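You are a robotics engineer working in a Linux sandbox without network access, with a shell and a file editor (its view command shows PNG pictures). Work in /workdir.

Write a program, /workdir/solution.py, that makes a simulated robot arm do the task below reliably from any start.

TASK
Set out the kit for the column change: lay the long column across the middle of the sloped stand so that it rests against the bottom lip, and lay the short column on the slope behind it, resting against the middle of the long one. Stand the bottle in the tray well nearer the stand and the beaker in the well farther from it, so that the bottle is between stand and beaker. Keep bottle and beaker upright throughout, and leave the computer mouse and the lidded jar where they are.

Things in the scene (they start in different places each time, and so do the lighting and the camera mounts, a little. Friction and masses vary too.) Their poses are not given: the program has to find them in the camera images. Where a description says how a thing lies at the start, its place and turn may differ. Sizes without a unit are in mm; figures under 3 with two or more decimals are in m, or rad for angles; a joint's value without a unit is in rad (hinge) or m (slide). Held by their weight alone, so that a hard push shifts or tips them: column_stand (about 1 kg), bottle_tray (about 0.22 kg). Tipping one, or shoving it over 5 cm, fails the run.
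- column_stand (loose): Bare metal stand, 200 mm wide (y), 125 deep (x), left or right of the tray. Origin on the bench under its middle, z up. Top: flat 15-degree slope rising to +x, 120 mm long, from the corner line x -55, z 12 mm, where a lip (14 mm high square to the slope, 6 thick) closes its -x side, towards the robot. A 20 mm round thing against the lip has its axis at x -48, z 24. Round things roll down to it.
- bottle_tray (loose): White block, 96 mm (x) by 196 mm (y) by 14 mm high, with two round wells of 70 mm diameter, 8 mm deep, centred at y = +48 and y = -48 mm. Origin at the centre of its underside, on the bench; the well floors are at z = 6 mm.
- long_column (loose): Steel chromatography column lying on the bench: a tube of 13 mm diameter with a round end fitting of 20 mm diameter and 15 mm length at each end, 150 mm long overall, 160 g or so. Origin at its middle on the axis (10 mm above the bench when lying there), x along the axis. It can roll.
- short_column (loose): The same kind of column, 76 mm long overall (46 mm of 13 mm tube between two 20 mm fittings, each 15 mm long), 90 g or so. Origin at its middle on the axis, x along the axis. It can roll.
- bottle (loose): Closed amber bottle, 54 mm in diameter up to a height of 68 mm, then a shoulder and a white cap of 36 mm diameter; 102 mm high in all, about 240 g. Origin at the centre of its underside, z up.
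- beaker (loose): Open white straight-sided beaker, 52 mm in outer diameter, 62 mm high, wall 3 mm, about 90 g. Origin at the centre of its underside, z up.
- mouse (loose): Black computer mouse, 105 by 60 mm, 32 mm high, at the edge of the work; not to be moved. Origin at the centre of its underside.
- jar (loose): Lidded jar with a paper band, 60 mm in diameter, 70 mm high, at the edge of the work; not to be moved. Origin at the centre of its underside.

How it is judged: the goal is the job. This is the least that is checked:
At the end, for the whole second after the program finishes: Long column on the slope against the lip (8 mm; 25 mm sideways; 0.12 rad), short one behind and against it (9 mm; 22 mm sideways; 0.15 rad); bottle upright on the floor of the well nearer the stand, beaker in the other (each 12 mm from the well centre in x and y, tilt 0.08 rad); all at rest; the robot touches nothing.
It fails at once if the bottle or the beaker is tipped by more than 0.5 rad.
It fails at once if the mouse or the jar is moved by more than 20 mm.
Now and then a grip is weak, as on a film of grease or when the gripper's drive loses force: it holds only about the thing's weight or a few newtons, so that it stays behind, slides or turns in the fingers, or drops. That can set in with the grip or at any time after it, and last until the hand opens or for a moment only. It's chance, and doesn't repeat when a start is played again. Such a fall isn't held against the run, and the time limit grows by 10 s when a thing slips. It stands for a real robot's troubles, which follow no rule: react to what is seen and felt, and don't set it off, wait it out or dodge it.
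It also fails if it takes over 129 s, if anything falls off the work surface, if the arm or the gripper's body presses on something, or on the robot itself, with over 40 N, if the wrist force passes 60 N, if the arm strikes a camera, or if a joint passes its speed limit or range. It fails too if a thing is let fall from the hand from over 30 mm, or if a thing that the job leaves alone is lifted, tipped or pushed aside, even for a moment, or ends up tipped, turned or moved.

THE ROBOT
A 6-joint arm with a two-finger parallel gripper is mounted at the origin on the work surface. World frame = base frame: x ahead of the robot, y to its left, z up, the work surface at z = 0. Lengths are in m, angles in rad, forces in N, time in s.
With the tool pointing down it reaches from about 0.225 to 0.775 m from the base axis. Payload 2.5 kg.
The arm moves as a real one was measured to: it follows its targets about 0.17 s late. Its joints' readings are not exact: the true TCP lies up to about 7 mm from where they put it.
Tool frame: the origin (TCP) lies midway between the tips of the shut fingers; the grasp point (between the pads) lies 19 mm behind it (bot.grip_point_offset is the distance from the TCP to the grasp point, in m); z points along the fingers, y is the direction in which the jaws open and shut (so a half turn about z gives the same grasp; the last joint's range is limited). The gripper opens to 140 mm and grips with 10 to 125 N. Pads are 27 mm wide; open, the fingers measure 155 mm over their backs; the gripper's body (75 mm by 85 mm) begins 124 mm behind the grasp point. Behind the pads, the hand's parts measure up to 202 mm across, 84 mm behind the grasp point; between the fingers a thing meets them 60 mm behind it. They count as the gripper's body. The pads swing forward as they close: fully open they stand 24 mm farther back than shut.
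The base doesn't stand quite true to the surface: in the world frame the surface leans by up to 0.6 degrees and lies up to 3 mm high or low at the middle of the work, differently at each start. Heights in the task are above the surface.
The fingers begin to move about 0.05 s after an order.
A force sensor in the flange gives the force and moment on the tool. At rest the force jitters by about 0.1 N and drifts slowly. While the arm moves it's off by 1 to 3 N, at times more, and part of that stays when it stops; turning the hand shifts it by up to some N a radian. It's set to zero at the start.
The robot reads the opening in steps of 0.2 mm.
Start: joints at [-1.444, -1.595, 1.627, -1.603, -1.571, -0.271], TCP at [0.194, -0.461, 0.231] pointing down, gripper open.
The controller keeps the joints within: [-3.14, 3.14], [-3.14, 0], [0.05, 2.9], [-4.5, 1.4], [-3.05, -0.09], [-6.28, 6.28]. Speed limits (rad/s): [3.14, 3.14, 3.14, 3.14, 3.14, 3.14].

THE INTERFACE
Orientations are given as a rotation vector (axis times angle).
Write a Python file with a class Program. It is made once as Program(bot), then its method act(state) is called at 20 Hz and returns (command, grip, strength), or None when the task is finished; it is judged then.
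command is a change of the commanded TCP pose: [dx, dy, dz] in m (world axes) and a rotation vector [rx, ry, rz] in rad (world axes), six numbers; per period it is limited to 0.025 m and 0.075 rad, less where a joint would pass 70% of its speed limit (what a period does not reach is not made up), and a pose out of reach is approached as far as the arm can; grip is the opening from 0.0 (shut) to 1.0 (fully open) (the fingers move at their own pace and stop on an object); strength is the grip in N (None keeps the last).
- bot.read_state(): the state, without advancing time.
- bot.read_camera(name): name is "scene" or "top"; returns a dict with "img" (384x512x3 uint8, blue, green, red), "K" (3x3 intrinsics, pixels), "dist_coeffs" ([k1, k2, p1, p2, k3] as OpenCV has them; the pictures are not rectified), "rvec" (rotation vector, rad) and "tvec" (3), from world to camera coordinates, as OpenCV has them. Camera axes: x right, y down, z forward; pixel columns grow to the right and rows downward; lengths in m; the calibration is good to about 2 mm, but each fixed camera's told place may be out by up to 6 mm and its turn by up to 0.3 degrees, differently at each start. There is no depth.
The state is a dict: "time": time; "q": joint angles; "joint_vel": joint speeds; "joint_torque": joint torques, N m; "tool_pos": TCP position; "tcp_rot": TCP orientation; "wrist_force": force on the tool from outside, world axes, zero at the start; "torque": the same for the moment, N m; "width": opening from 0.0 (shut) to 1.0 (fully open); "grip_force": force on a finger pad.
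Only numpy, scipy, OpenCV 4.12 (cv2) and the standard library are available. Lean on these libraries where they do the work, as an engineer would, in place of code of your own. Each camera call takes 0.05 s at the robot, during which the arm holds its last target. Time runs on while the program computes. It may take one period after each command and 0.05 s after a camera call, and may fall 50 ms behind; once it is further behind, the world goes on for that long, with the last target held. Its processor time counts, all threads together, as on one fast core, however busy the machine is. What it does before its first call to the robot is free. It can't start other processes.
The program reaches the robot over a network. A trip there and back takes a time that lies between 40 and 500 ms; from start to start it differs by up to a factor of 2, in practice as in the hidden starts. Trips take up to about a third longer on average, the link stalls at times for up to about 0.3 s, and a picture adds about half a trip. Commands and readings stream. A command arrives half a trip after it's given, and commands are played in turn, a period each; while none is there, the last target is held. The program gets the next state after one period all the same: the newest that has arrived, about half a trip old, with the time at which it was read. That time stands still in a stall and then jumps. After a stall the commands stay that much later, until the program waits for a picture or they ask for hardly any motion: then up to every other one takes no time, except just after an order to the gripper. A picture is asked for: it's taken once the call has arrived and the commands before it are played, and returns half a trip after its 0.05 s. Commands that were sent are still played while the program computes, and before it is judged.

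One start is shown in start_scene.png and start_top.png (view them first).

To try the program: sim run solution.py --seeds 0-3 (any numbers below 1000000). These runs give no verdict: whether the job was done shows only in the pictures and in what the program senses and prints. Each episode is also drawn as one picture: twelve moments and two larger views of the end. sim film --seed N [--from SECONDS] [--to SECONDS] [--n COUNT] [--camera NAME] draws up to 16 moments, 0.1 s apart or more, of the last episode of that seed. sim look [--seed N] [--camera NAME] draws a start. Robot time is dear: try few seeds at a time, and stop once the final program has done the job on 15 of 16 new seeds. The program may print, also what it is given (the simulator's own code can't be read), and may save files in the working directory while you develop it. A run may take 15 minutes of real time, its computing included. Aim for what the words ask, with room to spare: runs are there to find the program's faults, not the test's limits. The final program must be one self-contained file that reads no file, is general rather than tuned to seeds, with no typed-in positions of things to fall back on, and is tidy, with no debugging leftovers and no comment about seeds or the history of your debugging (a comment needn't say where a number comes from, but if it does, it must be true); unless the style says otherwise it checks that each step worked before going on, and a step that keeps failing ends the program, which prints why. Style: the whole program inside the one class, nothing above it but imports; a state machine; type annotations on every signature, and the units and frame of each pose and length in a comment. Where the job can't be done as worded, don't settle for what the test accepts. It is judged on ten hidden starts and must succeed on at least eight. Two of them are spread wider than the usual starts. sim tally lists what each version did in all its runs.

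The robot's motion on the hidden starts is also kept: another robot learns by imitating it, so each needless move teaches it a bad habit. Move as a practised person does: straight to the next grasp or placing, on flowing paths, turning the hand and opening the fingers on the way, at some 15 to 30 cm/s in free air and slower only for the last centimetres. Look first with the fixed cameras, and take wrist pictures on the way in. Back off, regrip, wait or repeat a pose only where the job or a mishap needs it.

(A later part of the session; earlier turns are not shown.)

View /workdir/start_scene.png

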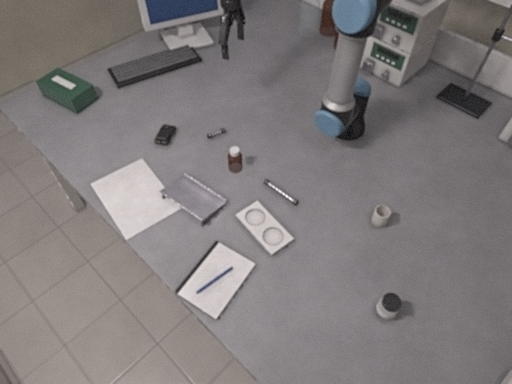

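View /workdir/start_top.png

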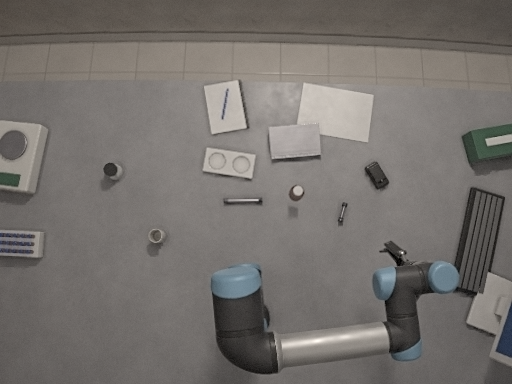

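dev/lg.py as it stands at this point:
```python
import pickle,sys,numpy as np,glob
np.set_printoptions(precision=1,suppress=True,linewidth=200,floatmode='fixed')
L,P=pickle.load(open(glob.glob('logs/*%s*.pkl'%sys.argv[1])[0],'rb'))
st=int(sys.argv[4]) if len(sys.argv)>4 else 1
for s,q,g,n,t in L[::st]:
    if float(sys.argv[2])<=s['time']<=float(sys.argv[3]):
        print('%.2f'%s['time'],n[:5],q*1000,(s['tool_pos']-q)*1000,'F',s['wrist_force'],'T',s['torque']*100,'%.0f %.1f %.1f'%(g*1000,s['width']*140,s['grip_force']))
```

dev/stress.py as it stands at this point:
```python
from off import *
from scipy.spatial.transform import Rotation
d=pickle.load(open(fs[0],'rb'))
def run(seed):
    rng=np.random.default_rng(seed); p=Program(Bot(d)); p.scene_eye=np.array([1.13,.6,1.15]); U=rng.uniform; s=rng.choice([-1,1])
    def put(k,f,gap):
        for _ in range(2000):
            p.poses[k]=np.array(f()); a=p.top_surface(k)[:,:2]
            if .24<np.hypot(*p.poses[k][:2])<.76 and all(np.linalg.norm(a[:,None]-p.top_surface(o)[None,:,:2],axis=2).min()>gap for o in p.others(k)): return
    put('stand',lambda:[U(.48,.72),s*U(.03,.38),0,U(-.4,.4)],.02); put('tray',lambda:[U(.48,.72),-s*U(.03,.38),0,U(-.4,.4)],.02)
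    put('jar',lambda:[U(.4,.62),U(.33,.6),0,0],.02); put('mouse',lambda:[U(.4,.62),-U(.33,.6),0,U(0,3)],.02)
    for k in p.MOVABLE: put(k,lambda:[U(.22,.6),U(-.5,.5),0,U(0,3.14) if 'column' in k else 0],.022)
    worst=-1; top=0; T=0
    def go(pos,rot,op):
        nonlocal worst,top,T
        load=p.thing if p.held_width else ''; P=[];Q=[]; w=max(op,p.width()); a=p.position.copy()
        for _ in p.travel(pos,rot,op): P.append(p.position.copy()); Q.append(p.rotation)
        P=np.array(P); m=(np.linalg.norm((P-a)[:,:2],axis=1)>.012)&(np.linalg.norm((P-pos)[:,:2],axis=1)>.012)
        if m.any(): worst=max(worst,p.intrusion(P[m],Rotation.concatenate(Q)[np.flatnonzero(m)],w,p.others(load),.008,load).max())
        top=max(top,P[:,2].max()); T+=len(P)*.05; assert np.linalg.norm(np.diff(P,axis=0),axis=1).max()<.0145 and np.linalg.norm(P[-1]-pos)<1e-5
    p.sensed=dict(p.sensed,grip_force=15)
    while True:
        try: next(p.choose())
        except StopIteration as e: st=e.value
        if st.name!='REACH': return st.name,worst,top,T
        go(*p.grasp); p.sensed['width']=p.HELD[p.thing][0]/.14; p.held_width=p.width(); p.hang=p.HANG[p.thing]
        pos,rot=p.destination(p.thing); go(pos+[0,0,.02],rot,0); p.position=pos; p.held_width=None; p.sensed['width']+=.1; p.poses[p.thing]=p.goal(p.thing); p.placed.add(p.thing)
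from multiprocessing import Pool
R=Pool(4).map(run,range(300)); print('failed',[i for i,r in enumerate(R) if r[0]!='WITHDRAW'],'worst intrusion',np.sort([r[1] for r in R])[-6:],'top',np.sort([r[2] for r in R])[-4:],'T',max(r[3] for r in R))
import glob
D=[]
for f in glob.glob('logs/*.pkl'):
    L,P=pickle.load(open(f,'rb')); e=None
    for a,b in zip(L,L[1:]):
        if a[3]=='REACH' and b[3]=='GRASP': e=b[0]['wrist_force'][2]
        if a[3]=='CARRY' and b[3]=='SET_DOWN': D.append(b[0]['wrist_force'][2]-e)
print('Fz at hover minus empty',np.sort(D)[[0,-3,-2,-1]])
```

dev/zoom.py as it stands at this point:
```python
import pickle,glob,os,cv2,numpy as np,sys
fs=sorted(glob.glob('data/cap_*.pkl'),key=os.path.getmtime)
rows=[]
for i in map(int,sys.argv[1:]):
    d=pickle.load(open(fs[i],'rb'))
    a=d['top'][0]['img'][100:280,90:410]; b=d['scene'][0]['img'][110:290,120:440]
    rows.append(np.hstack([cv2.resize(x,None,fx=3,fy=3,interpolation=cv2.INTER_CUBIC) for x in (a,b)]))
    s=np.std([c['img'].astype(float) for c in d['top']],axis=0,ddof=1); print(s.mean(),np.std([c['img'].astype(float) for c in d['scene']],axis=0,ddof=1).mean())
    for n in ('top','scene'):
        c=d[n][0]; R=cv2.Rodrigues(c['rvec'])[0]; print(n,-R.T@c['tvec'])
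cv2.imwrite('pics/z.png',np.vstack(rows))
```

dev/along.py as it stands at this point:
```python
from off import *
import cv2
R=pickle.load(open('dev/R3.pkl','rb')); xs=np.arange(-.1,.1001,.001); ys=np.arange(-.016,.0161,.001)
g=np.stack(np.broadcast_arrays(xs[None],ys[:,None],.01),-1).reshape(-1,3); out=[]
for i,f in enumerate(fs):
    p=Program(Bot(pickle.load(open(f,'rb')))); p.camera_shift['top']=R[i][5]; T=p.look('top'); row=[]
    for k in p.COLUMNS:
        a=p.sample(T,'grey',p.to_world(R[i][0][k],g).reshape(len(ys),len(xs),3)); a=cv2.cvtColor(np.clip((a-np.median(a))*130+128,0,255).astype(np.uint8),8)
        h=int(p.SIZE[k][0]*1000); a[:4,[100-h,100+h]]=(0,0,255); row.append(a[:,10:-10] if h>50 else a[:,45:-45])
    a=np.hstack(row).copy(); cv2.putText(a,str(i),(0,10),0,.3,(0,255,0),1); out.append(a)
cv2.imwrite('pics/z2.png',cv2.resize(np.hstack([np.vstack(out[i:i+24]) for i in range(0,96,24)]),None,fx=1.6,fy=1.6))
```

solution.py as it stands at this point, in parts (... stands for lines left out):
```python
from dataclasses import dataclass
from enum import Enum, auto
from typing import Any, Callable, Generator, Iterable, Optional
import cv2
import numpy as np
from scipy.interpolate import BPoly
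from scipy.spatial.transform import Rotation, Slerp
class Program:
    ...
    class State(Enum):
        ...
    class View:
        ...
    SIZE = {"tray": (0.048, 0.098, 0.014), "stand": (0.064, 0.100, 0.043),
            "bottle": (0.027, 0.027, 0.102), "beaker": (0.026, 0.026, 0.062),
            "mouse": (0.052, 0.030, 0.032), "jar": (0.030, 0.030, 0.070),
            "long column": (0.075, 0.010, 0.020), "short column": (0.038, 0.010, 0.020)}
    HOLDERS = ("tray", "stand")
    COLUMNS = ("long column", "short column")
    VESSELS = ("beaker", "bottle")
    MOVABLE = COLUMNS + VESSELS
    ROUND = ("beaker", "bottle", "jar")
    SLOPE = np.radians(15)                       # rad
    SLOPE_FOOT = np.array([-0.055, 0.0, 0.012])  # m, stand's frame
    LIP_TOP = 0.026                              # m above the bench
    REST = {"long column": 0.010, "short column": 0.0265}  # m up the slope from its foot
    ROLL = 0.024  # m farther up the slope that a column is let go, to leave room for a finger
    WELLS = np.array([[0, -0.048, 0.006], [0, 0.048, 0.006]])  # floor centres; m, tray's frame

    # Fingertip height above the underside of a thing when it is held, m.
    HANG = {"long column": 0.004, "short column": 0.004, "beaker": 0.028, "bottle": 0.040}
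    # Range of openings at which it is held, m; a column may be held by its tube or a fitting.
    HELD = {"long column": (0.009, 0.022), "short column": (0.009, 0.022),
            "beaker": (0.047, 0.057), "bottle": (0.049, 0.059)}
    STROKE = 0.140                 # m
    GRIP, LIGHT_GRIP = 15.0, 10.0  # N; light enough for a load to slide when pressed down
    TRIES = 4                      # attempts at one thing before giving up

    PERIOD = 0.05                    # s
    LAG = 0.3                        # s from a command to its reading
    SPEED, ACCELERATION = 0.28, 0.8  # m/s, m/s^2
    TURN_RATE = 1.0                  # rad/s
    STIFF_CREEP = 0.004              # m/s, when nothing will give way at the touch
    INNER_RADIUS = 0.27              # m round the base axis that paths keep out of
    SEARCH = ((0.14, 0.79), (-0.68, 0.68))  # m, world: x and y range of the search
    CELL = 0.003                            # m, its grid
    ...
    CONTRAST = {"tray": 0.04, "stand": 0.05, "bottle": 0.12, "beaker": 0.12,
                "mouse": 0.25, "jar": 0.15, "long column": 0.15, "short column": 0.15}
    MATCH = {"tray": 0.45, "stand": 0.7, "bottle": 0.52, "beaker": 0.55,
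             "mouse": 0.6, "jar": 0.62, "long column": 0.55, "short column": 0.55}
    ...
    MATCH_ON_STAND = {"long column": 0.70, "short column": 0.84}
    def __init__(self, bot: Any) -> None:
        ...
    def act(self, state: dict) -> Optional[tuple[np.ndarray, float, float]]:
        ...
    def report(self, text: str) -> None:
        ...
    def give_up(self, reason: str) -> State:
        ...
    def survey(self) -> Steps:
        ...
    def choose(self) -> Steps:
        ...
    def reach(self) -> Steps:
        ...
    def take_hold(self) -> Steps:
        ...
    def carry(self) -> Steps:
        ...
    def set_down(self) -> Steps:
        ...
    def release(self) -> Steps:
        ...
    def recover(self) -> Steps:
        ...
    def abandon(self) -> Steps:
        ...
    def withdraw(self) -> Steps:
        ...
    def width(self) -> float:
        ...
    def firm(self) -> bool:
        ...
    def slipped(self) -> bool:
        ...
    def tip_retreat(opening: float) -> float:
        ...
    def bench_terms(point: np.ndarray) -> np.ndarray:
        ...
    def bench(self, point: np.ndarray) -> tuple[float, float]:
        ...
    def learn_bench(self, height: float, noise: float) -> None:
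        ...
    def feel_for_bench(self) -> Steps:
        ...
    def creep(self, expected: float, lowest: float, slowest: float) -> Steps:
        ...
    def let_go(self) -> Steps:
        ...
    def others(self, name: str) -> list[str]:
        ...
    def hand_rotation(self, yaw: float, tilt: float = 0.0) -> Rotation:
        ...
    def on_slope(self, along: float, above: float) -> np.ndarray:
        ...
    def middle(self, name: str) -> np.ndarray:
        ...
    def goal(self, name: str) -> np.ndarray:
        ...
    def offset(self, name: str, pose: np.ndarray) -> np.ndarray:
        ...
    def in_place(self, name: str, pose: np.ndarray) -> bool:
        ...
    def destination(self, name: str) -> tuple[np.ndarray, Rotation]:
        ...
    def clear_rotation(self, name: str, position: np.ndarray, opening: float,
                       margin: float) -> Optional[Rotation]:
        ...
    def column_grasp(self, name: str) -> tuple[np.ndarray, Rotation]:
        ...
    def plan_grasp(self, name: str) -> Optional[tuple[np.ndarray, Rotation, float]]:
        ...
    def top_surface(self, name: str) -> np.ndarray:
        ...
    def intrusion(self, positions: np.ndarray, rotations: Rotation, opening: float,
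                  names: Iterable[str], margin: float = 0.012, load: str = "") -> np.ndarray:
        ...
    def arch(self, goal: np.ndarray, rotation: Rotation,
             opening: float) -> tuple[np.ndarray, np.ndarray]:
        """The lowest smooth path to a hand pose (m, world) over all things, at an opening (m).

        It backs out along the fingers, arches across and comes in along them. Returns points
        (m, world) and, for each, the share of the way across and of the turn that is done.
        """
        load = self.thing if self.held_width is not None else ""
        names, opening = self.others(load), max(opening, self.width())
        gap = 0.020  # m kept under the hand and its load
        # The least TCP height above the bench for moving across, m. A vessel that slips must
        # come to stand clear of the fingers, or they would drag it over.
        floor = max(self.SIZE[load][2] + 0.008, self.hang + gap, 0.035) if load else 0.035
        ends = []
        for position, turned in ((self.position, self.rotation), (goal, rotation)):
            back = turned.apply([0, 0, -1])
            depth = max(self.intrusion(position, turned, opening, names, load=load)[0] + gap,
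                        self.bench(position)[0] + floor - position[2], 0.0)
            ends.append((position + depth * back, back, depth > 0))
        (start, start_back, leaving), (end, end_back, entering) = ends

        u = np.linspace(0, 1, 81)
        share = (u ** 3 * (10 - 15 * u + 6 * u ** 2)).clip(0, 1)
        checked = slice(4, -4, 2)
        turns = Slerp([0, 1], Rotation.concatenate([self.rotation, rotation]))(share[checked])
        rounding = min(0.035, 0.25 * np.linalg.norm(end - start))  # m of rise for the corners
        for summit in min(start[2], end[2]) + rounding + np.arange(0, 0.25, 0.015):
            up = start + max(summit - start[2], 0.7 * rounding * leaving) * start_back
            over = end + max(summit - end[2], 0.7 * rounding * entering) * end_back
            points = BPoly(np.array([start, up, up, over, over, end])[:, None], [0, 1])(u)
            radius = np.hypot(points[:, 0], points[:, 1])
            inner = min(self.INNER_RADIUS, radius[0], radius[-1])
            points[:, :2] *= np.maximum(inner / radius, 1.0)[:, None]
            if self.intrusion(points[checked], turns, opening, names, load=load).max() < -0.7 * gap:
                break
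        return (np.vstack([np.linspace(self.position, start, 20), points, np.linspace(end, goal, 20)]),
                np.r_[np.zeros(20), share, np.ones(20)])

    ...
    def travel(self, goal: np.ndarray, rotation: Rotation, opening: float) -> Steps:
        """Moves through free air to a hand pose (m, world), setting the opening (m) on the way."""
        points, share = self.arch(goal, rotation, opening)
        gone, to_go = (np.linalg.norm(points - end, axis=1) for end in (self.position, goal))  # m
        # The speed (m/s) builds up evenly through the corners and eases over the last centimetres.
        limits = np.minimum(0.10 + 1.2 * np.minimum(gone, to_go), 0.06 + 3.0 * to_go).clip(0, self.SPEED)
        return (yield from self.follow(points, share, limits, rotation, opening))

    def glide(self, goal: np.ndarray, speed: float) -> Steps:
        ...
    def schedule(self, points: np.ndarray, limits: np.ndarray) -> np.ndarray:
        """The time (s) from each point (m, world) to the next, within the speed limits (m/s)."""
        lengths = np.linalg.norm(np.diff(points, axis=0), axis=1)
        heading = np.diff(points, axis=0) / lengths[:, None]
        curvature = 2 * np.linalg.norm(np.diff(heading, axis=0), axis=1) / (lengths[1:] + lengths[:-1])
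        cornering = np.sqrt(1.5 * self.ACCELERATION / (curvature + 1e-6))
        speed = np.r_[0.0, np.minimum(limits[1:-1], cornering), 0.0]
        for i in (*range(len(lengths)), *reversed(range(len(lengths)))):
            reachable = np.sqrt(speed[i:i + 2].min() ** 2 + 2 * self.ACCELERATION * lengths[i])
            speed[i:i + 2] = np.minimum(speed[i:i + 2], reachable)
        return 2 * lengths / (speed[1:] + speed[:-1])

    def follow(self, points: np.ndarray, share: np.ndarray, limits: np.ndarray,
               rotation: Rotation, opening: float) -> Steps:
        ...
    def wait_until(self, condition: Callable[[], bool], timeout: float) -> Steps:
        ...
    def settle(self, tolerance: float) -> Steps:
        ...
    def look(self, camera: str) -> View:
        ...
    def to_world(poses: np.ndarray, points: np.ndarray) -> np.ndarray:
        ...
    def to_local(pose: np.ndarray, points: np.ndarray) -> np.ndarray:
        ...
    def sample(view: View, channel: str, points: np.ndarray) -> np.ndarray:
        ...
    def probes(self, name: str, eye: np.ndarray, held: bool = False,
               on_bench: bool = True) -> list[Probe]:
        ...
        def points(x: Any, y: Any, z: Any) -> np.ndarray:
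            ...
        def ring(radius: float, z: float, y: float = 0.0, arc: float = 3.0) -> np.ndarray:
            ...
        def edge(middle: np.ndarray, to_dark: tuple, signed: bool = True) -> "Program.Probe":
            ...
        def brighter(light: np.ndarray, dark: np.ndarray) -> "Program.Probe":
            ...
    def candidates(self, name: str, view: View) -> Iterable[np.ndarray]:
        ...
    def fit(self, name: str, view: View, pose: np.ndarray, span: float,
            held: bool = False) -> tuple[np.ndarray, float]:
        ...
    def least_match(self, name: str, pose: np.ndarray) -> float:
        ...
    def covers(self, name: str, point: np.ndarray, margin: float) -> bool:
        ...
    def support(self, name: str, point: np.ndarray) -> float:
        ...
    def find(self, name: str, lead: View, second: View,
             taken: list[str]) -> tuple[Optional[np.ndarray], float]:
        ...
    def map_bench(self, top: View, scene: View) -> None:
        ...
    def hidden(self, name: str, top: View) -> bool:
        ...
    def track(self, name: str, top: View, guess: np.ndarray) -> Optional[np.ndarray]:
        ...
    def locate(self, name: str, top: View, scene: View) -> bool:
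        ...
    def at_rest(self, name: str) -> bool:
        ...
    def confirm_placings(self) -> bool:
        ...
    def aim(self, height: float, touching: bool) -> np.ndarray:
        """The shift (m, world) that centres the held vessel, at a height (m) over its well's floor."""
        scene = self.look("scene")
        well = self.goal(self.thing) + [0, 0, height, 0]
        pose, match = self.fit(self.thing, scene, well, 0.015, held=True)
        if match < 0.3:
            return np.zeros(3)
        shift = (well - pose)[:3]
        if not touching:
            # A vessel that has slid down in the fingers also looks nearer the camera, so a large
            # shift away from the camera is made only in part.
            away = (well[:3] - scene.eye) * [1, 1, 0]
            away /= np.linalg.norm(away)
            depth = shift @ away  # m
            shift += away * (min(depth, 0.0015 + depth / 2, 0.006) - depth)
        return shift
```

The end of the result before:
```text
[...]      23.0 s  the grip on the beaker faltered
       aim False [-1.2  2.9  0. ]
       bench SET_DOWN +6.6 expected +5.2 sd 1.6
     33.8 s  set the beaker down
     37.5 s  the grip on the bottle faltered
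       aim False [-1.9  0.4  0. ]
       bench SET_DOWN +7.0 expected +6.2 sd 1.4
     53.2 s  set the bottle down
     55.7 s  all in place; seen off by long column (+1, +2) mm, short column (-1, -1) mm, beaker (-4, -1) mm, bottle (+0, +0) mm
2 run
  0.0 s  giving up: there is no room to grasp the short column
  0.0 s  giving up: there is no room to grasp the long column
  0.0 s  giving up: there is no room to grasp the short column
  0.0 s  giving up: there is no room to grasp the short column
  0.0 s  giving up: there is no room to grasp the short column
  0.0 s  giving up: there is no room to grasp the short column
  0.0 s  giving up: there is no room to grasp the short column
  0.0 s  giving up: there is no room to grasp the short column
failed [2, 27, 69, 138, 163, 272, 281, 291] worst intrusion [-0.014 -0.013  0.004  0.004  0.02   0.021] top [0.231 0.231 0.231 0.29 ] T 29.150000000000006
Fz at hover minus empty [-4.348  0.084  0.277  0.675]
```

```bash
cd /workdir; python3 dev/lg.py 033711 20.2 22.6 2 | cut -c1-130; python3 - <<'E'
s=open('dev/stress.py').read()
s=s.replace("        if st.name!='REACH': return","""        if st.name=='FAILED':
            k=[c for c in p.COLUMNS if c not in p.placed][0]; print(seed,k,{o:[round(float(p.intrusion(*p.column_grasp(k),w,[o],0)[0]),3) for w in(.045,.03)] for o in p.others(k) if p.intrusion(*p.column_grasp(k),.045,[o],0)[0]>0})
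        if st.name!='REACH': return""")
s=s.replace("        top=max(top","""        if m.any():
            for o in p.others(load):
                z=p.intrusion(P[m],Rotation.concatenate(Q)[np.flatnonzero(m)],w,[o],.008,load)
                if z.max()>0: print(seed,'intr',p.thing,load,o,z.max(),P[m][z.argmax()],a,pos,p.poses[o],w)
        top=max(top""")
open('dev/stress.py','w').write(s)
E
export OMP_NUM_THREADS=1 OPENBLAS_NUM_THREADS=1; python3 dev/stress.py | grep -v giving
```

```text
20.21 GRASP [539.5 156.3  33.2] [-0.0 -0.0  0.2] F [ 0.5 -0.9 -0.5] T [ 3.4 -2.8 -1.1] 0 90.1 0.0
20.31 GRASP [539.5 156.3  33.2] [-0.0  0.0  0.1] F [ 0.6 -1.1 -0.2] T [ 2.2 -3.3 -0.9] 0 65.2 0.0
20.41 GRASP [539.5 156.3  33.2] [0.1 0.0 0.2] F [ 0.5 -1.2  1.7] T [ 3.1 -7.1 -1.7] 0 50.1 15.9
20.49 CARRY [539.5 156.3  37.3] [ 0.1  0.0 -3.9] F [ 0.5 -1.0  1.6] T [ 4.8  0.4 -2.2] 0 50.1 15.7
20.60 CARRY [539.5 156.3  47.8] [  0.1   0.0 -14.5] F [ 0.6 -0.9  1.6] T [ 5.6 -0.8 -0.4] 0 50.1 15.7
20.71 CARRY [539.5 156.3  55.4] [ -0.1  -0.0 -21.2] F [ 0.3 -0.7 -0.8] T [ 2.7 -1.9 -0.9] 0 55.4 0.0
20.80 RECOV [539.5 156.3  57.0] [ -0.2  -0.0 -18.5] F [ 0.2 -0.9 -1.2] T [ 3.0 -1.1 -1.2] 0 55.6 0.0
20.91 RECOV [539.5 156.3  57.0] [ 0.0 -0.0 -9.8] F [ 0.7 -1.0  0.1] T [ 1.6 -1.7 -1.2] 0 55.6 0.0
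21.00 RECOV [539.5 156.3  57.0] [ 0.2  0.0 -4.0] F [ 0.1 -1.2 -1.6] T [ 2.7  0.7 -1.9] 0 49.6 18.2
21.10 CARRY [539.5 156.3  58.0] [ 0.1  0.0 -2.3] F [ 0.7 -1.1 -1.0] T [ 2.6 -2.4 -2.2] 0 49.6 18.2
21.21 CARRY [539.5 156.3  66.0] [-0.0 -0.0 -9.3] F [ 0.4 -1.2 -1.3] T [ 2.8 -1.3 -2.0] 0 49.6 18.2
21.29 CARRY [539.5 156.3  76.2] [ -0.0   0.0 -19.3] F [ 0.7 -1.1 -0.7] T [ 1.9 -1.1 -2.2] 0 54.4 0.0
21.41 CARRY [539.5 156.4  80.9] [ -0.2  -0.1 -21.2] F [ 0.4 -1.3 -1.5] T [ 1.9 -0.9 -1.6] 0 55.6 0.0
21.49 RECOV [539.5 156.4  80.9] [ -0.2  -0.1 -15.4] F [ 0.3 -1.1 -1.2] T [ 1.9 -0.9 -1.6] 0 55.6 0.0
21.60 RECOV [539.5 156.4  80.9] [ 0.1 -0.1 -6.8] F [ 0.4 -1.3 -0.5] T [ 2.1 -1.8 -2.2] 0 55.6 0.0
21.69 RECOV [539.5 156.4  80.9] [ 0.2 -0.0 -2.4] F [ 0.5 -1.2 -0.1] T [ 3.5 -1.8 -1.7] 0 37.3 0.0
21.81 RECOV [539.5 156.4  79.7] [0.1 0.0 0.6] F [ 0.6 -1.1 -0.5] T [ 3.1 -1.7 -1.7] 0 8.2 0.0
21.91 WITHD [539.5 156.4  83.7] [ 0.0 -0.0 -3.0] F [ 0.8 -1.2 -0.4] T [ 2.8 -1.5 -1.4] 0 0.0 0.0
22.01 WITHD [539.2 156.5  94.3] [  0.3  -0.1 -13.8] F [ 1.1 -1.5 -0.5] T [ 3.4 -1.3 -2.7] 0 0.0 0.0
22.11 WITHD [533.6 158.2 105.0] [  5.8  -1.8 -24.1] F [ 0.7 -1.1 -1.6] T [ 2.0 -1.1 -2.6] 0 0.0 0.0
22.21 WITHD [522.1 161.7 111.6] [ 17.2  -5.3 -25.9] F [ 1.3 -1.5 -1.5] T [ 1.9 -4.5 -1.2] 80 0.0 0.0
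22.31 WITHD [508.3 165.9 116.2] [ 29.5  -9.0 -21.6] F [ 1.0 -0.8 -0.7] T [ -0.9 -11.8  -2.0] 80 0.0 0.0
22.41 WITHD [492.8 170.6 120.0] [ 39.1 -11.9 -16.5] F [ 1.4 -2.1  0.1] T [-0.4 -9.9 -1.2] 80 22.4 0.0
22.50 WITHD [475.3 175.9 123.5] [ 47.2 -14.3 -13.6] F [ 1.1 -1.1 -0.0] T [ 0.7 -6.1 -1.9] 80 45.3 0.0
69 long column {'jar': [0.011, 0.011]}
138 short column {'jar': [0.011, 0.011]}
272 short column {'jar': [0.011, 0.011]}
281 short column {'jar': [0.011, 0.011]}
2 short column {'jar': [0.011, 0.011]}
260 intr short column  jar 0.01959281229596769 [0.612 0.287 0.076] [0.624 0.283 0.029] [ 0.485  0.005 -0.006] [0.525 0.344 0.    0.   ] 0.13
91 intr short column  bottle 0.004177618709792885 [0.659 0.167 0.076] [0.671 0.168 0.029] [ 0.321  0.487 -0.004] [0.517 0.193 0.    0.   ] 0.135
291 short column {'jar': [0.011, 0.011]}
failed [2, 27, 69, 138, 163, 272, 281, 291] worst intrusion [-0.014 -0.013  0.004  0.004  0.02   0.021] top [0.231 0.231 0.231 0.29 ] T 29.150000000000006
Fz at hover minus empty [-4.348  0.084  0.277  0.675]
```

```bash
cd /workdir; sed -i 's/"beaker": (0.047, 0.057), "bottle": (0.049, 0.059)/"beaker": (0.045, 0.057), "bottle": (0.047, 0.059)/' solution.py; awk 'length>102{print FILENAME": "FNR": "length}' solution.py; wc -l solution.py; python3 - <<'E'
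import ast
t=ast.parse(open('/workdir/solution.py').read())
print([type(n).__name__ for n in t.body])
print('unannotated',[f.name for f in ast.walk(t) if isinstance(f,ast.FunctionDef) and (f.returns is None or any(a.annotation is None and a.arg!='self' for a in f.args.args))])
src=open('/workdir/solution.py').read()
print('unused',[f.name for f in ast.walk(t) if isinstance(f,ast.FunctionDef) and src.count(f.name)<2])
E
sed -n 135,305p solution.py
```

```text
solution.py: 590: 103
solution.py: 600: 105
solution.py: 612: 103
solution.py: 936: 103
950 solution.py
['ImportFrom', 'ImportFrom', 'ImportFrom', 'Import', 'Import', 'ImportFrom', 'ImportFrom', 'ClassDef']
unannotated []
unused ['__init__', 'act']
            try:
                next(self.steps)
            except StopIteration as end:
                self.state = end.value
                if self.state in self.handlers:
                    self.steps = self.handlers[self.state]()
                continue
            change = np.r_[self.position - self.sent[0],
                           (self.rotation * self.sent[1].inv()).as_rotvec()]
            self.sent = (self.position.copy(), self.rotation)
            return change, self.opening / self.STROKE, self.strength
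        return None

    def report(self, text: str) -> None:
        print(f"{self.sensed['time']:5.1f} s  {text}")

    def give_up(self, reason: str) -> State:
        self.report(f"giving up: {reason}")
        return self.State.FAILED

    # ---------------------------------------------------------------------------------- states

    def survey(self) -> Steps:
        yield from ()
        top, scene = self.look("top"), self.look("scene")
        needed = self.HOLDERS + self.MOVABLE
        if any(self.tries.values()):
            missing = [name for name in needed if not self.locate(name, top, scene)]
        else:
            self.map_bench(top, scene)
            missing = [name for name in needed if name not in self.poses]
        if missing:
            self.blind_looks += 1
            if self.blind_looks > 2:
                return self.give_up(f"the {missing[0]} is not to be seen, or has fallen over")
            return self.State.WITHDRAW
        if self.lost in self.COLUMNS and not self.at_rest(self.lost):
            self.rolling_looks += 1
            if self.rolling_looks > 20:
                return self.give_up(f"the {self.lost} does not come to rest")
            return self.State.SURVEY
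        # A vessel that fell may be perched on a well's rim: it counts only if it was set down.
        self.placed = {name for name in (*self.COLUMNS, *self.placed)
                       if self.in_place(name, self.poses[name])}
        self.lost, self.unchecked, self.blind_looks = "", set(), 0
        if len(self.placed) < len(self.MOVABLE):
            return self.State.CHOOSE
        self.report("all in place; seen off by " + ", ".join(
            "{} ({:+.0f}, {:+.0f}) mm".format(name, *1000 * self.offset(name, self.poses[name]))
            for name in self.MOVABLE))
        return self.State.DONE

    def choose(self) -> Steps:
        """Takes the columns first, the long one before the short, unless a vessel is in the way."""
        yield from ()
        column = [name for name in self.COLUMNS if name not in self.placed][:1]
        vessels = [name for name in self.VESSELS if name not in self.placed]
        if not column + vessels:
            return self.State.WITHDRAW
        # Hand poses (m, world) and openings (m) at which the column is taken and let go.
        hands = [hand for name in column
                 for hand in ((*self.column_grasp(name), 0.09), (*self.destination(name), 0.03))]
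        blocking = [name for name in vessels
                    if any(self.intrusion(*hand, [name])[0] > 0 for hand in hands)]
        for name in blocking + column + vessels:
            grasp = self.plan_grasp(name)
            if grasp is not None and self.tries[name] < self.TRIES:
                self.thing, self.grasp = name, grasp
                self.tries[name] += 1
                return self.State.REACH
        name = (column + vessels)[0]
        if self.tries[name] == self.TRIES:
            return self.give_up(f"the {name} is not in place after {self.TRIES} tries")
        return self.give_up(f"there is no room to grasp the {name}")

    def reach(self) -> Steps:
        """Goes to the grasp; the last placing is checked while the arm catches up."""
        yield from self.travel(*self.grasp)
        if self.unchecked and not self.confirm_placings():
            return self.State.WITHDRAW
        yield from self.settle(0.004)
        return self.State.GRASP

    def take_hold(self) -> Steps:
        self.empty_force = self.sensed["wrist_force"][2]
        if self.thing in self.COLUMNS:
            yield from self.feel_for_bench()
        low, high = self.HELD[self.thing]
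        for _ in range(self.TRIES):
            self.opening, self.strength = 0.0, self.GRIP
            yield from self.wait_until(
                lambda: self.width() < low or (self.width() < high and self.firm()), 0.9)
            yield
            if not low < self.width() < high:
                self.report(f"missed the {self.thing}: fingers at {1000 * self.width():.0f} mm")
                break
            if self.firm():
                self.held_width, self.hang = self.width(), self.HANG[self.thing]
                return self.State.CARRY
            self.report(f"the grip on the {self.thing} is weak")
            yield from self.let_go()
        return self.State.ABANDON

    def carry(self) -> Steps:
        position, rotation = self.destination(self.thing)
        hover = 0.008 if self.thing in self.COLUMNS else 0.020  # m above the touch-down
        arrived = yield from self.travel(position + [0, 0, hover], rotation, 0.0)
        return self.State.SET_DOWN if arrived and not self.slipped() else self.State.RECOVER

    def set_down(self) -> Steps:
        """Lowers the thing until it is felt to rest; a vessel is first centred over its well."""
        level = self.destination(self.thing)[0][2]  # m, world: TCP height expected at the touch
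        if self.thing in self.COLUMNS:
            touch = yield from self.creep(level, level - 0.010, 0.009)
        else:
            yield from self.settle(0.004)
            shift = np.zeros(3)  # m, world
            if self.sensed["wrist_force"][2] < self.empty_force + 4:  # it hangs free
                shift = self.aim(self.sensed["tool_pos"][2] - level, touching=False) - [0, 0, 0.004]
            for attempts_left in reversed(range(3)):
                yield from self.glide(self.position + shift, 0.05)
                touch = yield from self.creep(level, level - 0.012, 0.012)
                if touch is None or touch < level + 0.004:
                    break
                # An early touch is on the rim, or on the floor after a slide in the fingers.
                shift = self.aim(0.004, touching=True)
                if np.linalg.norm(shift) < 0.005:
                    break
                self.report(f"the {self.thing} met the rim of its well")
                if not attempts_left:
                    return self.State.ABANDON
                yield from self.glide(self.position + [0, 0, 0.010], 0.06)
                yield from self.settle(0.006)
        if self.slipped():
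            return self.State.RECOVER
        if touch is not None and abs(touch - level) < 0.006:
            self.learn_bench(self.bench(self.position)[0] + touch - level, 0.002)
        return self.State.RELEASE

    def release(self) -> Steps:
        if not (yield from self.let_go()):
            return self.give_up(f"the fingers do not let go of the {self.thing}")
        self.report(f"set the {self.thing} down")
        self.poses[self.thing] = self.goal(self.thing)
        self.placed.add(self.thing)
        self.unchecked.add(self.thing)
        return self.State.CHOOSE

    def recover(self) -> Steps:
        """Once the arm stands, goes on if the grip is sound, or else puts down what it holds."""
        self.report(f"the grip on the {self.thing} faltered")
        yield from self.settle(0.002)
        if self.width() < 0.008:
            return self.State.ABANDON
        name, shifted = self.thing, self.slipped()
        below = np.r_[self.position[:2], self.bench(self.position)[0] + self.hang]  # m, world
        room_below = self.intrusion(below, self.rotation, self.width() + 0.03,
                                    self.others(name), load=name)[0] <= 0
        if not shifted and (self.firm() or not room_below):
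            return self.State.CARRY
        if shifted:  # it may hang by its very top
            self.held_width, self.hang = self.width(), self.SIZE[name][2]
        if room_below:
            self.poses[name][:3] = [*self.position[:2], 0.0]
        pose = self.poses[name]
        ground = self.bench(pose)[0] + pose[2]  # m, world
        if not room_below:
            above = np.r_[pose[:2], ground + self.hang + 0.01]  # m, world
            if not (yield from self.travel(above, self.grasp[1], 0.0)):
                return self.State.RECOVER
        yield from self.creep(ground + self.hang, ground + self.HANG[name] - 0.002,
```

```bash
cd /workdir; python3 - <<'E'
s=open('solution.py').read()
def rep(a,b):
    global s
    assert a in s,a
    s=s.replace(a,b)
rep("        yield from ()\n","        yield from ()  # needs no motion\n")
rep('''        return (np.vstack([np.linspace(self.position, start, 20), points, np.linspace(end, goal, 20)]),
                np.r_[np.zeros(20), share, np.ones(20)])''','''        way_out, way_in = np.linspace(self.position, start, 20), np.linspace(end, goal, 20)
        return np.vstack([way_out, points, way_in]), np.r_[np.zeros(20), share, np.ones(20)]''')
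rep('''0.06 + 3.0 * to_go).clip(0, self.SPEED)
''','''0.06 + 3.0 * to_go)
        limits = np.minimum(limits, self.SPEED)
''')
rep('''        curvature = 2 * np.linalg.norm(np.diff(heading, axis=0), axis=1) / (lengths[1:] + lengths[:-1])
''','''        bend = np.linalg.norm(np.diff(heading, axis=0), axis=1)  # rad
        curvature = 2 * bend / (lengths[1:] + lengths[:-1])
''')
rep("centres the held vessel, at a height (m) over its well's floor.","centres the held vessel, at a height (m) in its well.")
open('solution.py','w').write(s)
E
md5sum solution.py; sim run solution.py --seeds 1000-1007 | grep -v -e printed -e 'set the'
```

```text
0944fc24b959ccc284b18d7f3074f986  solution.py
seed 1000: ran (39.2 s, 0.59 s of it while the program computed)
  peaks (forces smoothed over 0.04 s; joint_speed as a share of its limit): {'wrist_N': 23.22, 'joint_speed': 0.33}
     37.4 s  all in place; seen off by long column (+4, +2) mm, short column (+2, -0) mm, beaker (-2, +2) mm, bottle (-1, -1) mm
seed 1001: ran (40.3 s, 0.57 s of it while the program computed)
  peaks (forces smoothed over 0.04 s; joint_speed as a share of its limit): {'wrist_N': 25.89, 'joint_speed': 0.29}
     38.6 s  all in place; seen off by long column (+3, -1) mm, short column (+2, -3) mm, beaker (+1, +1) mm, bottle (+1, +0) mm
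seed 1002: ran (35.75 s, 0.72 s of it while the program computed)
  peaks (forces smoothed over 0.04 s; joint_speed as a share of its limit): {'wrist_N': 20.13, 'joint_speed': 0.31}
     34.1 s  all in place; seen off by long column (+3, -0) mm, short column (+2, -1) mm, beaker (-2, -0) mm, bottle (+1, +0) mm
seed 1003: ran (40.05 s, 0.72 s of it while the program computed)
  peaks (forces smoothed over 0.04 s; joint_speed as a share of its limit): {'wrist_N': 23.26, 'joint_speed': 0.36}
     14.1 s  the grip on the short column faltered
     38.4 s  all in place; seen off by long column (+2, -1) mm, short column (+0, -3) mm, beaker (-0, -2) mm, bottle (-0, -1) mm
seed 1004: ran (35.42 s, 0.63 s of it while the program computed)
  peaks (forces smoothed over 0.04 s; joint_speed as a share of its limit): {'wrist_N': 30.62, 'joint_speed': 0.34}
     33.7 s  all in place; seen off by long column (+3, -1) mm, short column (+2, +0) mm, beaker (+0, -0) mm, bottle (+3, -1) mm
seed 1005: ran (37.54 s, 0.78 s of it while the program computed)
  peaks (forces smoothed over 0.04 s; joint_speed as a share of its limit): {'wrist_N': 21.16, 'joint_speed': 0.36}
     35.9 s  all in place; seen off by long column (+3, -1) mm, short column (+1, -1) mm, beaker (-2, -2) mm, bottle (+2, +1) mm
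seed 1006: ran (37.83 s, 0.86 s of it while the program computed)
  peaks (forces smoothed over 0.04 s; joint_speed as a share of its limit): {'wrist_N': 27.07, 'joint_speed': 0.36}
     36.0 s  all in place; seen off by long column (+2, -0) mm, short column (+0, -6) mm, beaker (-5, -1) mm, bottle (+0, -2) mm
seed 1007: ran (45.41 s, 0.83 s of it while the program computed)
  peaks (forces smoothed over 0.04 s; joint_speed as a share of its limit): {'wrist_N': 30.39, 'joint_speed': 0.34}
     12.2 s  the grip on the short column faltered
     43.7 s  all in place; seen off by long column (+2, -1) mm, short column (+0, +4) mm, beaker (-1, -2) mm, bottle (-0, -0) mm
seed 1000 drawn, picture: /workdir/pics/film_133_1000.png
seed 1001 drawn, picture: /workdir/pics/film_133_1001.png
seed 1002 drawn, picture: /workdir/pics/film_133_1002.png
seed 1003 drawn, picture: /workdir/pics/film_133_1003.png
seed 1004 drawn, picture: /workdir/pics/film_133_1004.png
seed 1005 drawn, picture: /workdir/pics/film_133_1005.png
seed 1006 drawn, picture: /workdir/pics/film_133_1006.png
seed 1007 drawn, picture: /workdir/pics/film_133_1007.png
8 run
```

```bash
cd /workdir; sim run solution.py --seeds 1008-1015 | grep -v -e printed -e 'set the' -e drawn; python3 - <<'E'
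import cv2,glob,numpy as np
ims=[]
for s in range(1000,1016):
    im=cv2.imread(glob.glob('pics/film_*_%d.png'%s)[0]); a=im[675:,:600][135:255,150:450]; a=cv2.resize(a,None,fx=1.6,fy=1.6,interpolation=cv2.INTER_CUBIC)
    b=cv2.resize(im[675:,600:][170:370,170:470],None,fx=1.6,fy=1.6,interpolation=cv2.INTER_CUBIC); c=np.vstack([a,b]); cv2.putText(c,str(s),(4,18),0,.6,(0,0,255),2); ims.append(c)
cv2.imwrite('pics/z.png',np.vstack([np.hstack(ims[i:i+4]) for i in (0,4)])); cv2.imwrite('pics/z2.png',np.vstack([np.hstack(ims[i:i+4]) for i in (8,12)]))
E
sim film --seed 1007 --from 10.5 --to 19 --n 16
```

View /workdir/pics/z.png

View /workdir/pics/z2.png

```text
seed 1008: ran (38.18 s, 0.69 s of it while the program computed)
  peaks (forces smoothed over 0.04 s; joint_speed as a share of its limit): {'wrist_N': 25.07, 'joint_speed': 0.3}
     36.4 s  all in place; seen off by long column (+2, -0) mm, short column (-0, +0) mm, beaker (-4, -4) mm, bottle (-0, -2) mm
seed 1009: ran (38.67 s, 0.54 s of it while the program computed)
  peaks (forces smoothed over 0.04 s; joint_speed as a share of its limit): {'wrist_N': 23.72, 'joint_speed': 0.36}
     36.8 s  all in place; seen off by long column (+2, -2) mm, short column (-1, +2) mm, beaker (+1, +4) mm, bottle (-0, -1) mm
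seed 1010: ran (36.18 s, 0.62 s of it while the program computed)
  peaks (forces smoothed over 0.04 s; joint_speed as a share of its limit): {'wrist_N': 25.22, 'joint_speed': 0.33}
     34.2 s  all in place; seen off by long column (+1, +4) mm, short column (-0, -6) mm, beaker (-2, -1) mm, bottle (-1, -1) mm
seed 1011: ran (40.1 s, 0.58 s of it while the program computed)
  peaks (forces smoothed over 0.04 s; joint_speed as a share of its limit): {'wrist_N': 23.53, 'joint_speed': 0.4}
     38.5 s  all in place; seen off by long column (+2, -1) mm, short column (+0, +1) mm, beaker (-2, -2) mm, bottle (-3, -1) mm
seed 1012: ran (41.87 s, 0.72 s of it while the program computed)
  peaks (forces smoothed over 0.04 s; joint_speed as a share of its limit): {'wrist_N': 23.32, 'joint_speed': 0.3}
     40.1 s  all in place; seen off by long column (+3, -2) mm, short column (+1, +0) mm, beaker (+2, -2) mm, bottle (-1, -1) mm
seed 1013: ran (37.04 s, 0.54 s of it while the program computed)
  peaks (forces smoothed over 0.04 s; joint_speed as a share of its limit): {'wrist_N': 24.56, 'joint_speed': 0.26}
     35.3 s  all in place; seen off by long column (+3, -3) mm, short column (+3, +4) mm, beaker (-1, -0) mm, bottle (+2, -1) mm
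seed 1014: ran (40.18 s, 0.82 s of it while the program computed)
  peaks (forces smoothed over 0.04 s; joint_speed as a share of its limit): {'wrist_N': 27.24, 'joint_speed': 0.45}
     38.5 s  all in place; seen off by long column (+2, +3) mm, short column (+1, -3) mm, beaker (-1, -0) mm, bottle (+1, -1) mm
seed 1015: ran (34.28 s, 0.85 s of it while the program computed)
  peaks (forces smoothed over 0.04 s; joint_speed as a share of its limit): {'wrist_N': 23.76, 'joint_speed': 0.44}
     32.7 s  all in place; seen off by long column (+2, -6) mm, short column (-0, +9) mm, beaker (-4, -2) mm, bottle (-2, -4) mm
8 run
picture: /workdir/pics/part_1_1007.png
```

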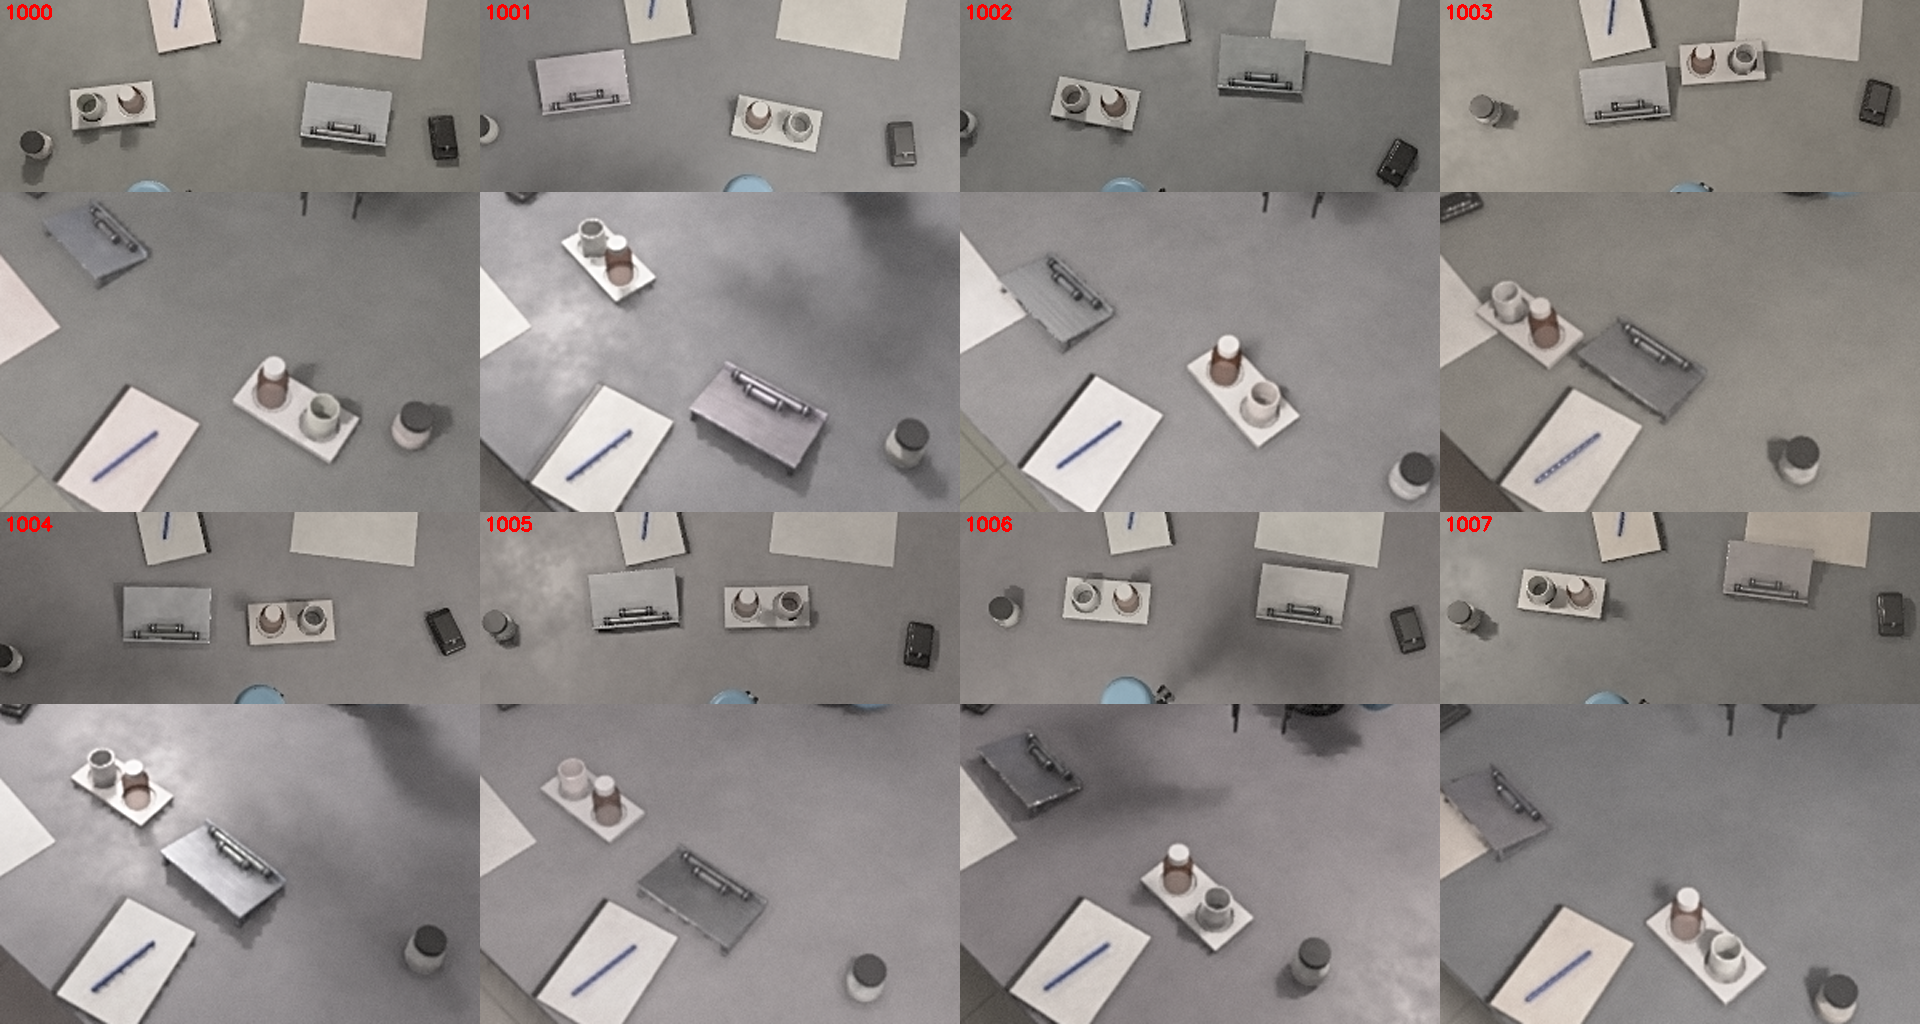

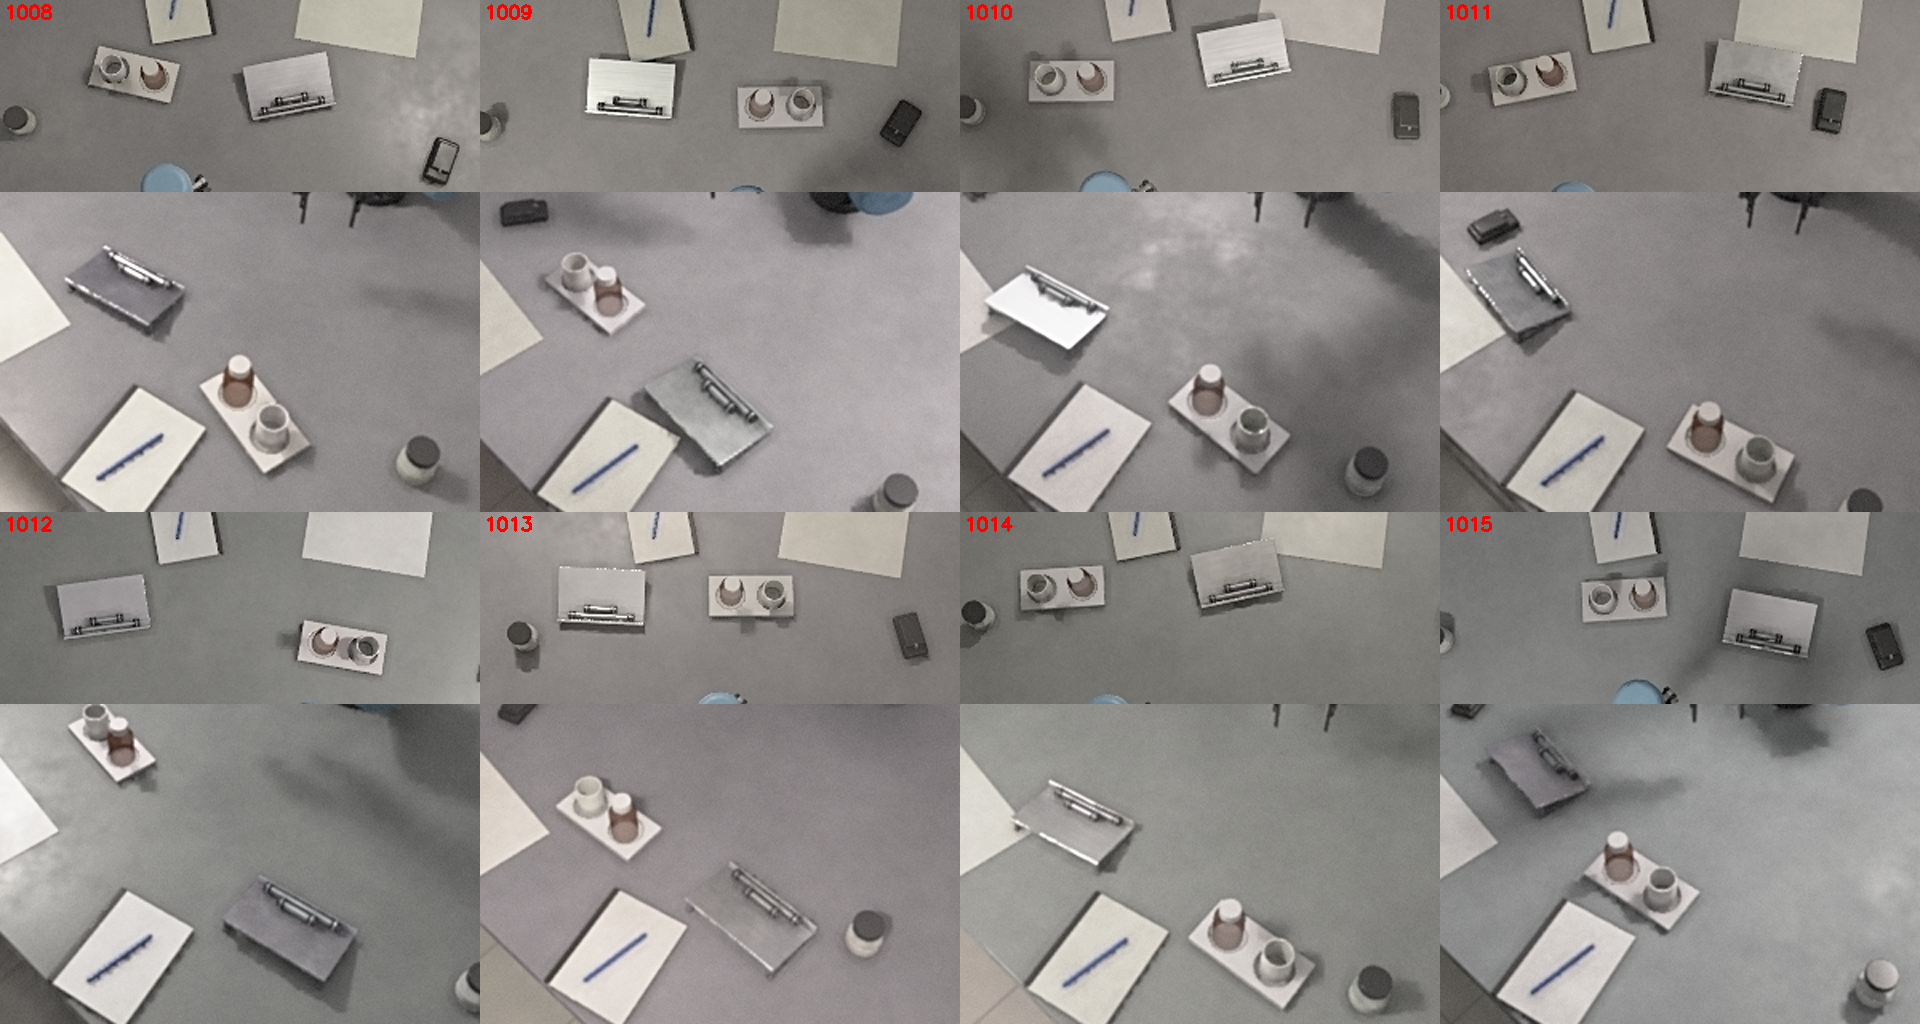

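```bash
cd /workdir && md5sum solution.py && sim tally | tail -60; ls logs | tail -30
```

View /workdir/pics/part_1_1007.png

```text
0944fc24b959ccc284b18d7f3074f986  solution.py
versions 1-2: 96 runs
version 3, dev/exp1.py: 1 runs, on seeds 0; peak wrist force 61 N, highest fall 0 mm, largest shift of a thing to be left alone 0 mm
version 4, dev/exp1.py: 1 runs, on seeds 0; peak wrist force 37 N, highest fall 0 mm, largest shift of a thing to be left alone 0 mm
version 5, dev/exp2.py: 1 runs, on seeds 0; peak wrist force 29 N, highest fall 0 mm, largest shift of a thing to be left alone 0 mm
version 6, dev/run.py: 6 runs, on seeds 0-5; peak wrist force 34 N, highest fall 0 mm, largest shift of a thing to be left alone 0 mm
version 7, dev/run.py: 8 runs, on seeds 6-13; peak wrist force 28 N, highest fall 0 mm, largest shift of a thing to be left alone 0 mm
version 8, dev/run.py: 2 runs, on seeds 14-15; peak wrist force 28 N, highest fall 2 mm, largest shift of a thing to be left alone 1 mm
version 9, dev/run.py: 2 runs, on seeds 16-17; peak wrist force 25 N, highest fall 3 mm, largest shift of a thing to be left alone 0 mm
version 10, dev/run.py: 4 runs, on seeds 18,42,47,75; peak wrist force 31 N, highest fall 0 mm, largest shift of a thing to be left alone 0 mm
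version 11, dev/run.py: 1 runs, on seeds 15; peak wrist force 33 N, highest fall 0 mm, largest shift of a thing to be left alone 0 mm
version 12, dev/run.py: 1 runs, on seeds 17; peak wrist force 23 N, highest fall 1 mm, largest shift of a thing to be left alone 0 mm
version 13, dev/run.py: 2 runs, on seeds 19-20; peak wrist force 26 N, highest fall 11 mm, largest shift of a thing to be left alone 0 mm
version 14, solution.py as it stands: 16 runs, on seeds 1000-1015; peak wrist force 31 N, highest fall 2 mm, largest shift of a thing to be left alone 0 mm
-0.000479.pkl
-0.008596.pkl
-0.008679.pkl
-0.009968.pkl
-0.010399.pkl
-0.012495.pkl
-0.014722.pkl
-0.016073.pkl
-0.016797.pkl
-0.021370.pkl
-0.022081.pkl
-0.022240.pkl
-0.024243.pkl
-0.025492.pkl
-0.031497.pkl
-0.032911.pkl
-0.033711.pkl
-0.040957.pkl
-0.041580.pkl
-0.044795.pkl
-0.046281.pkl
-0.049165.pkl
-0.053861.pkl
-0.055893.pkl
```

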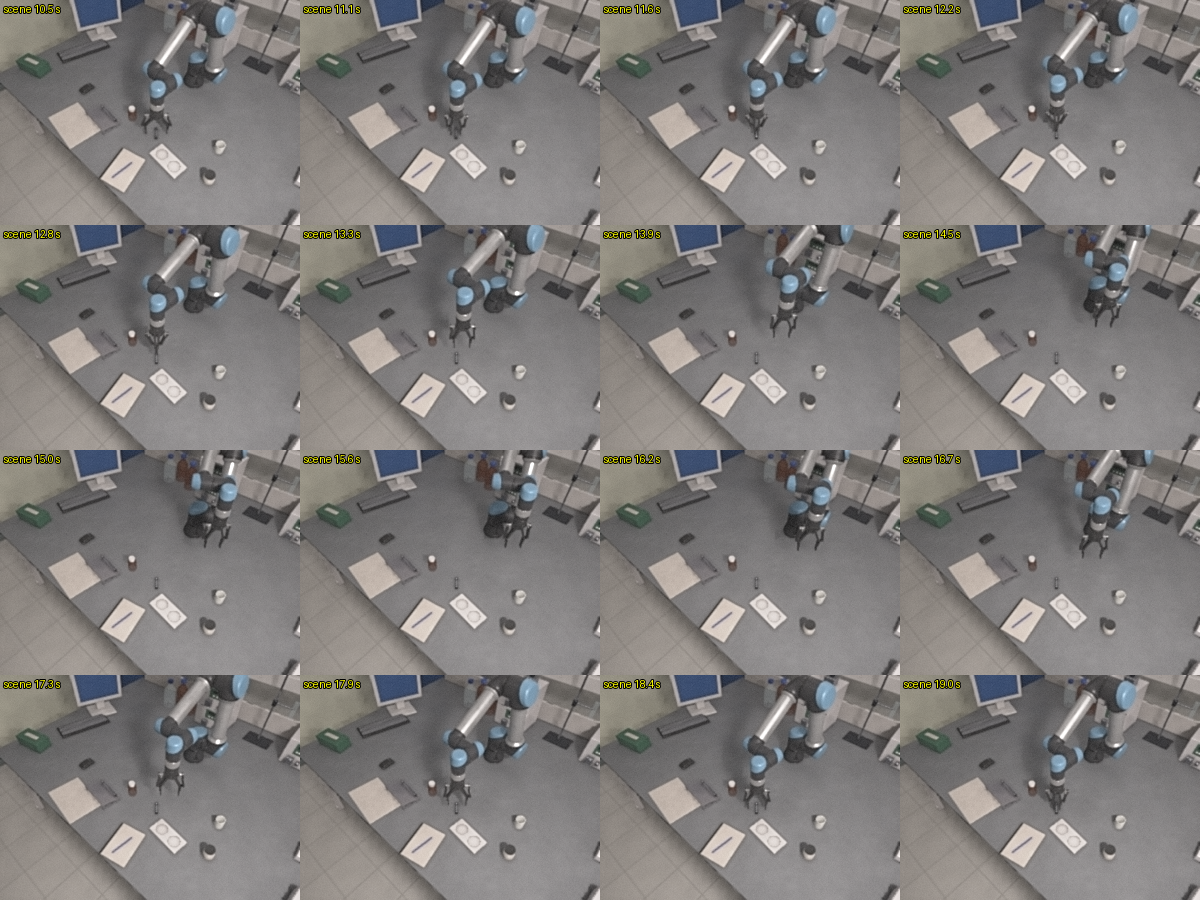

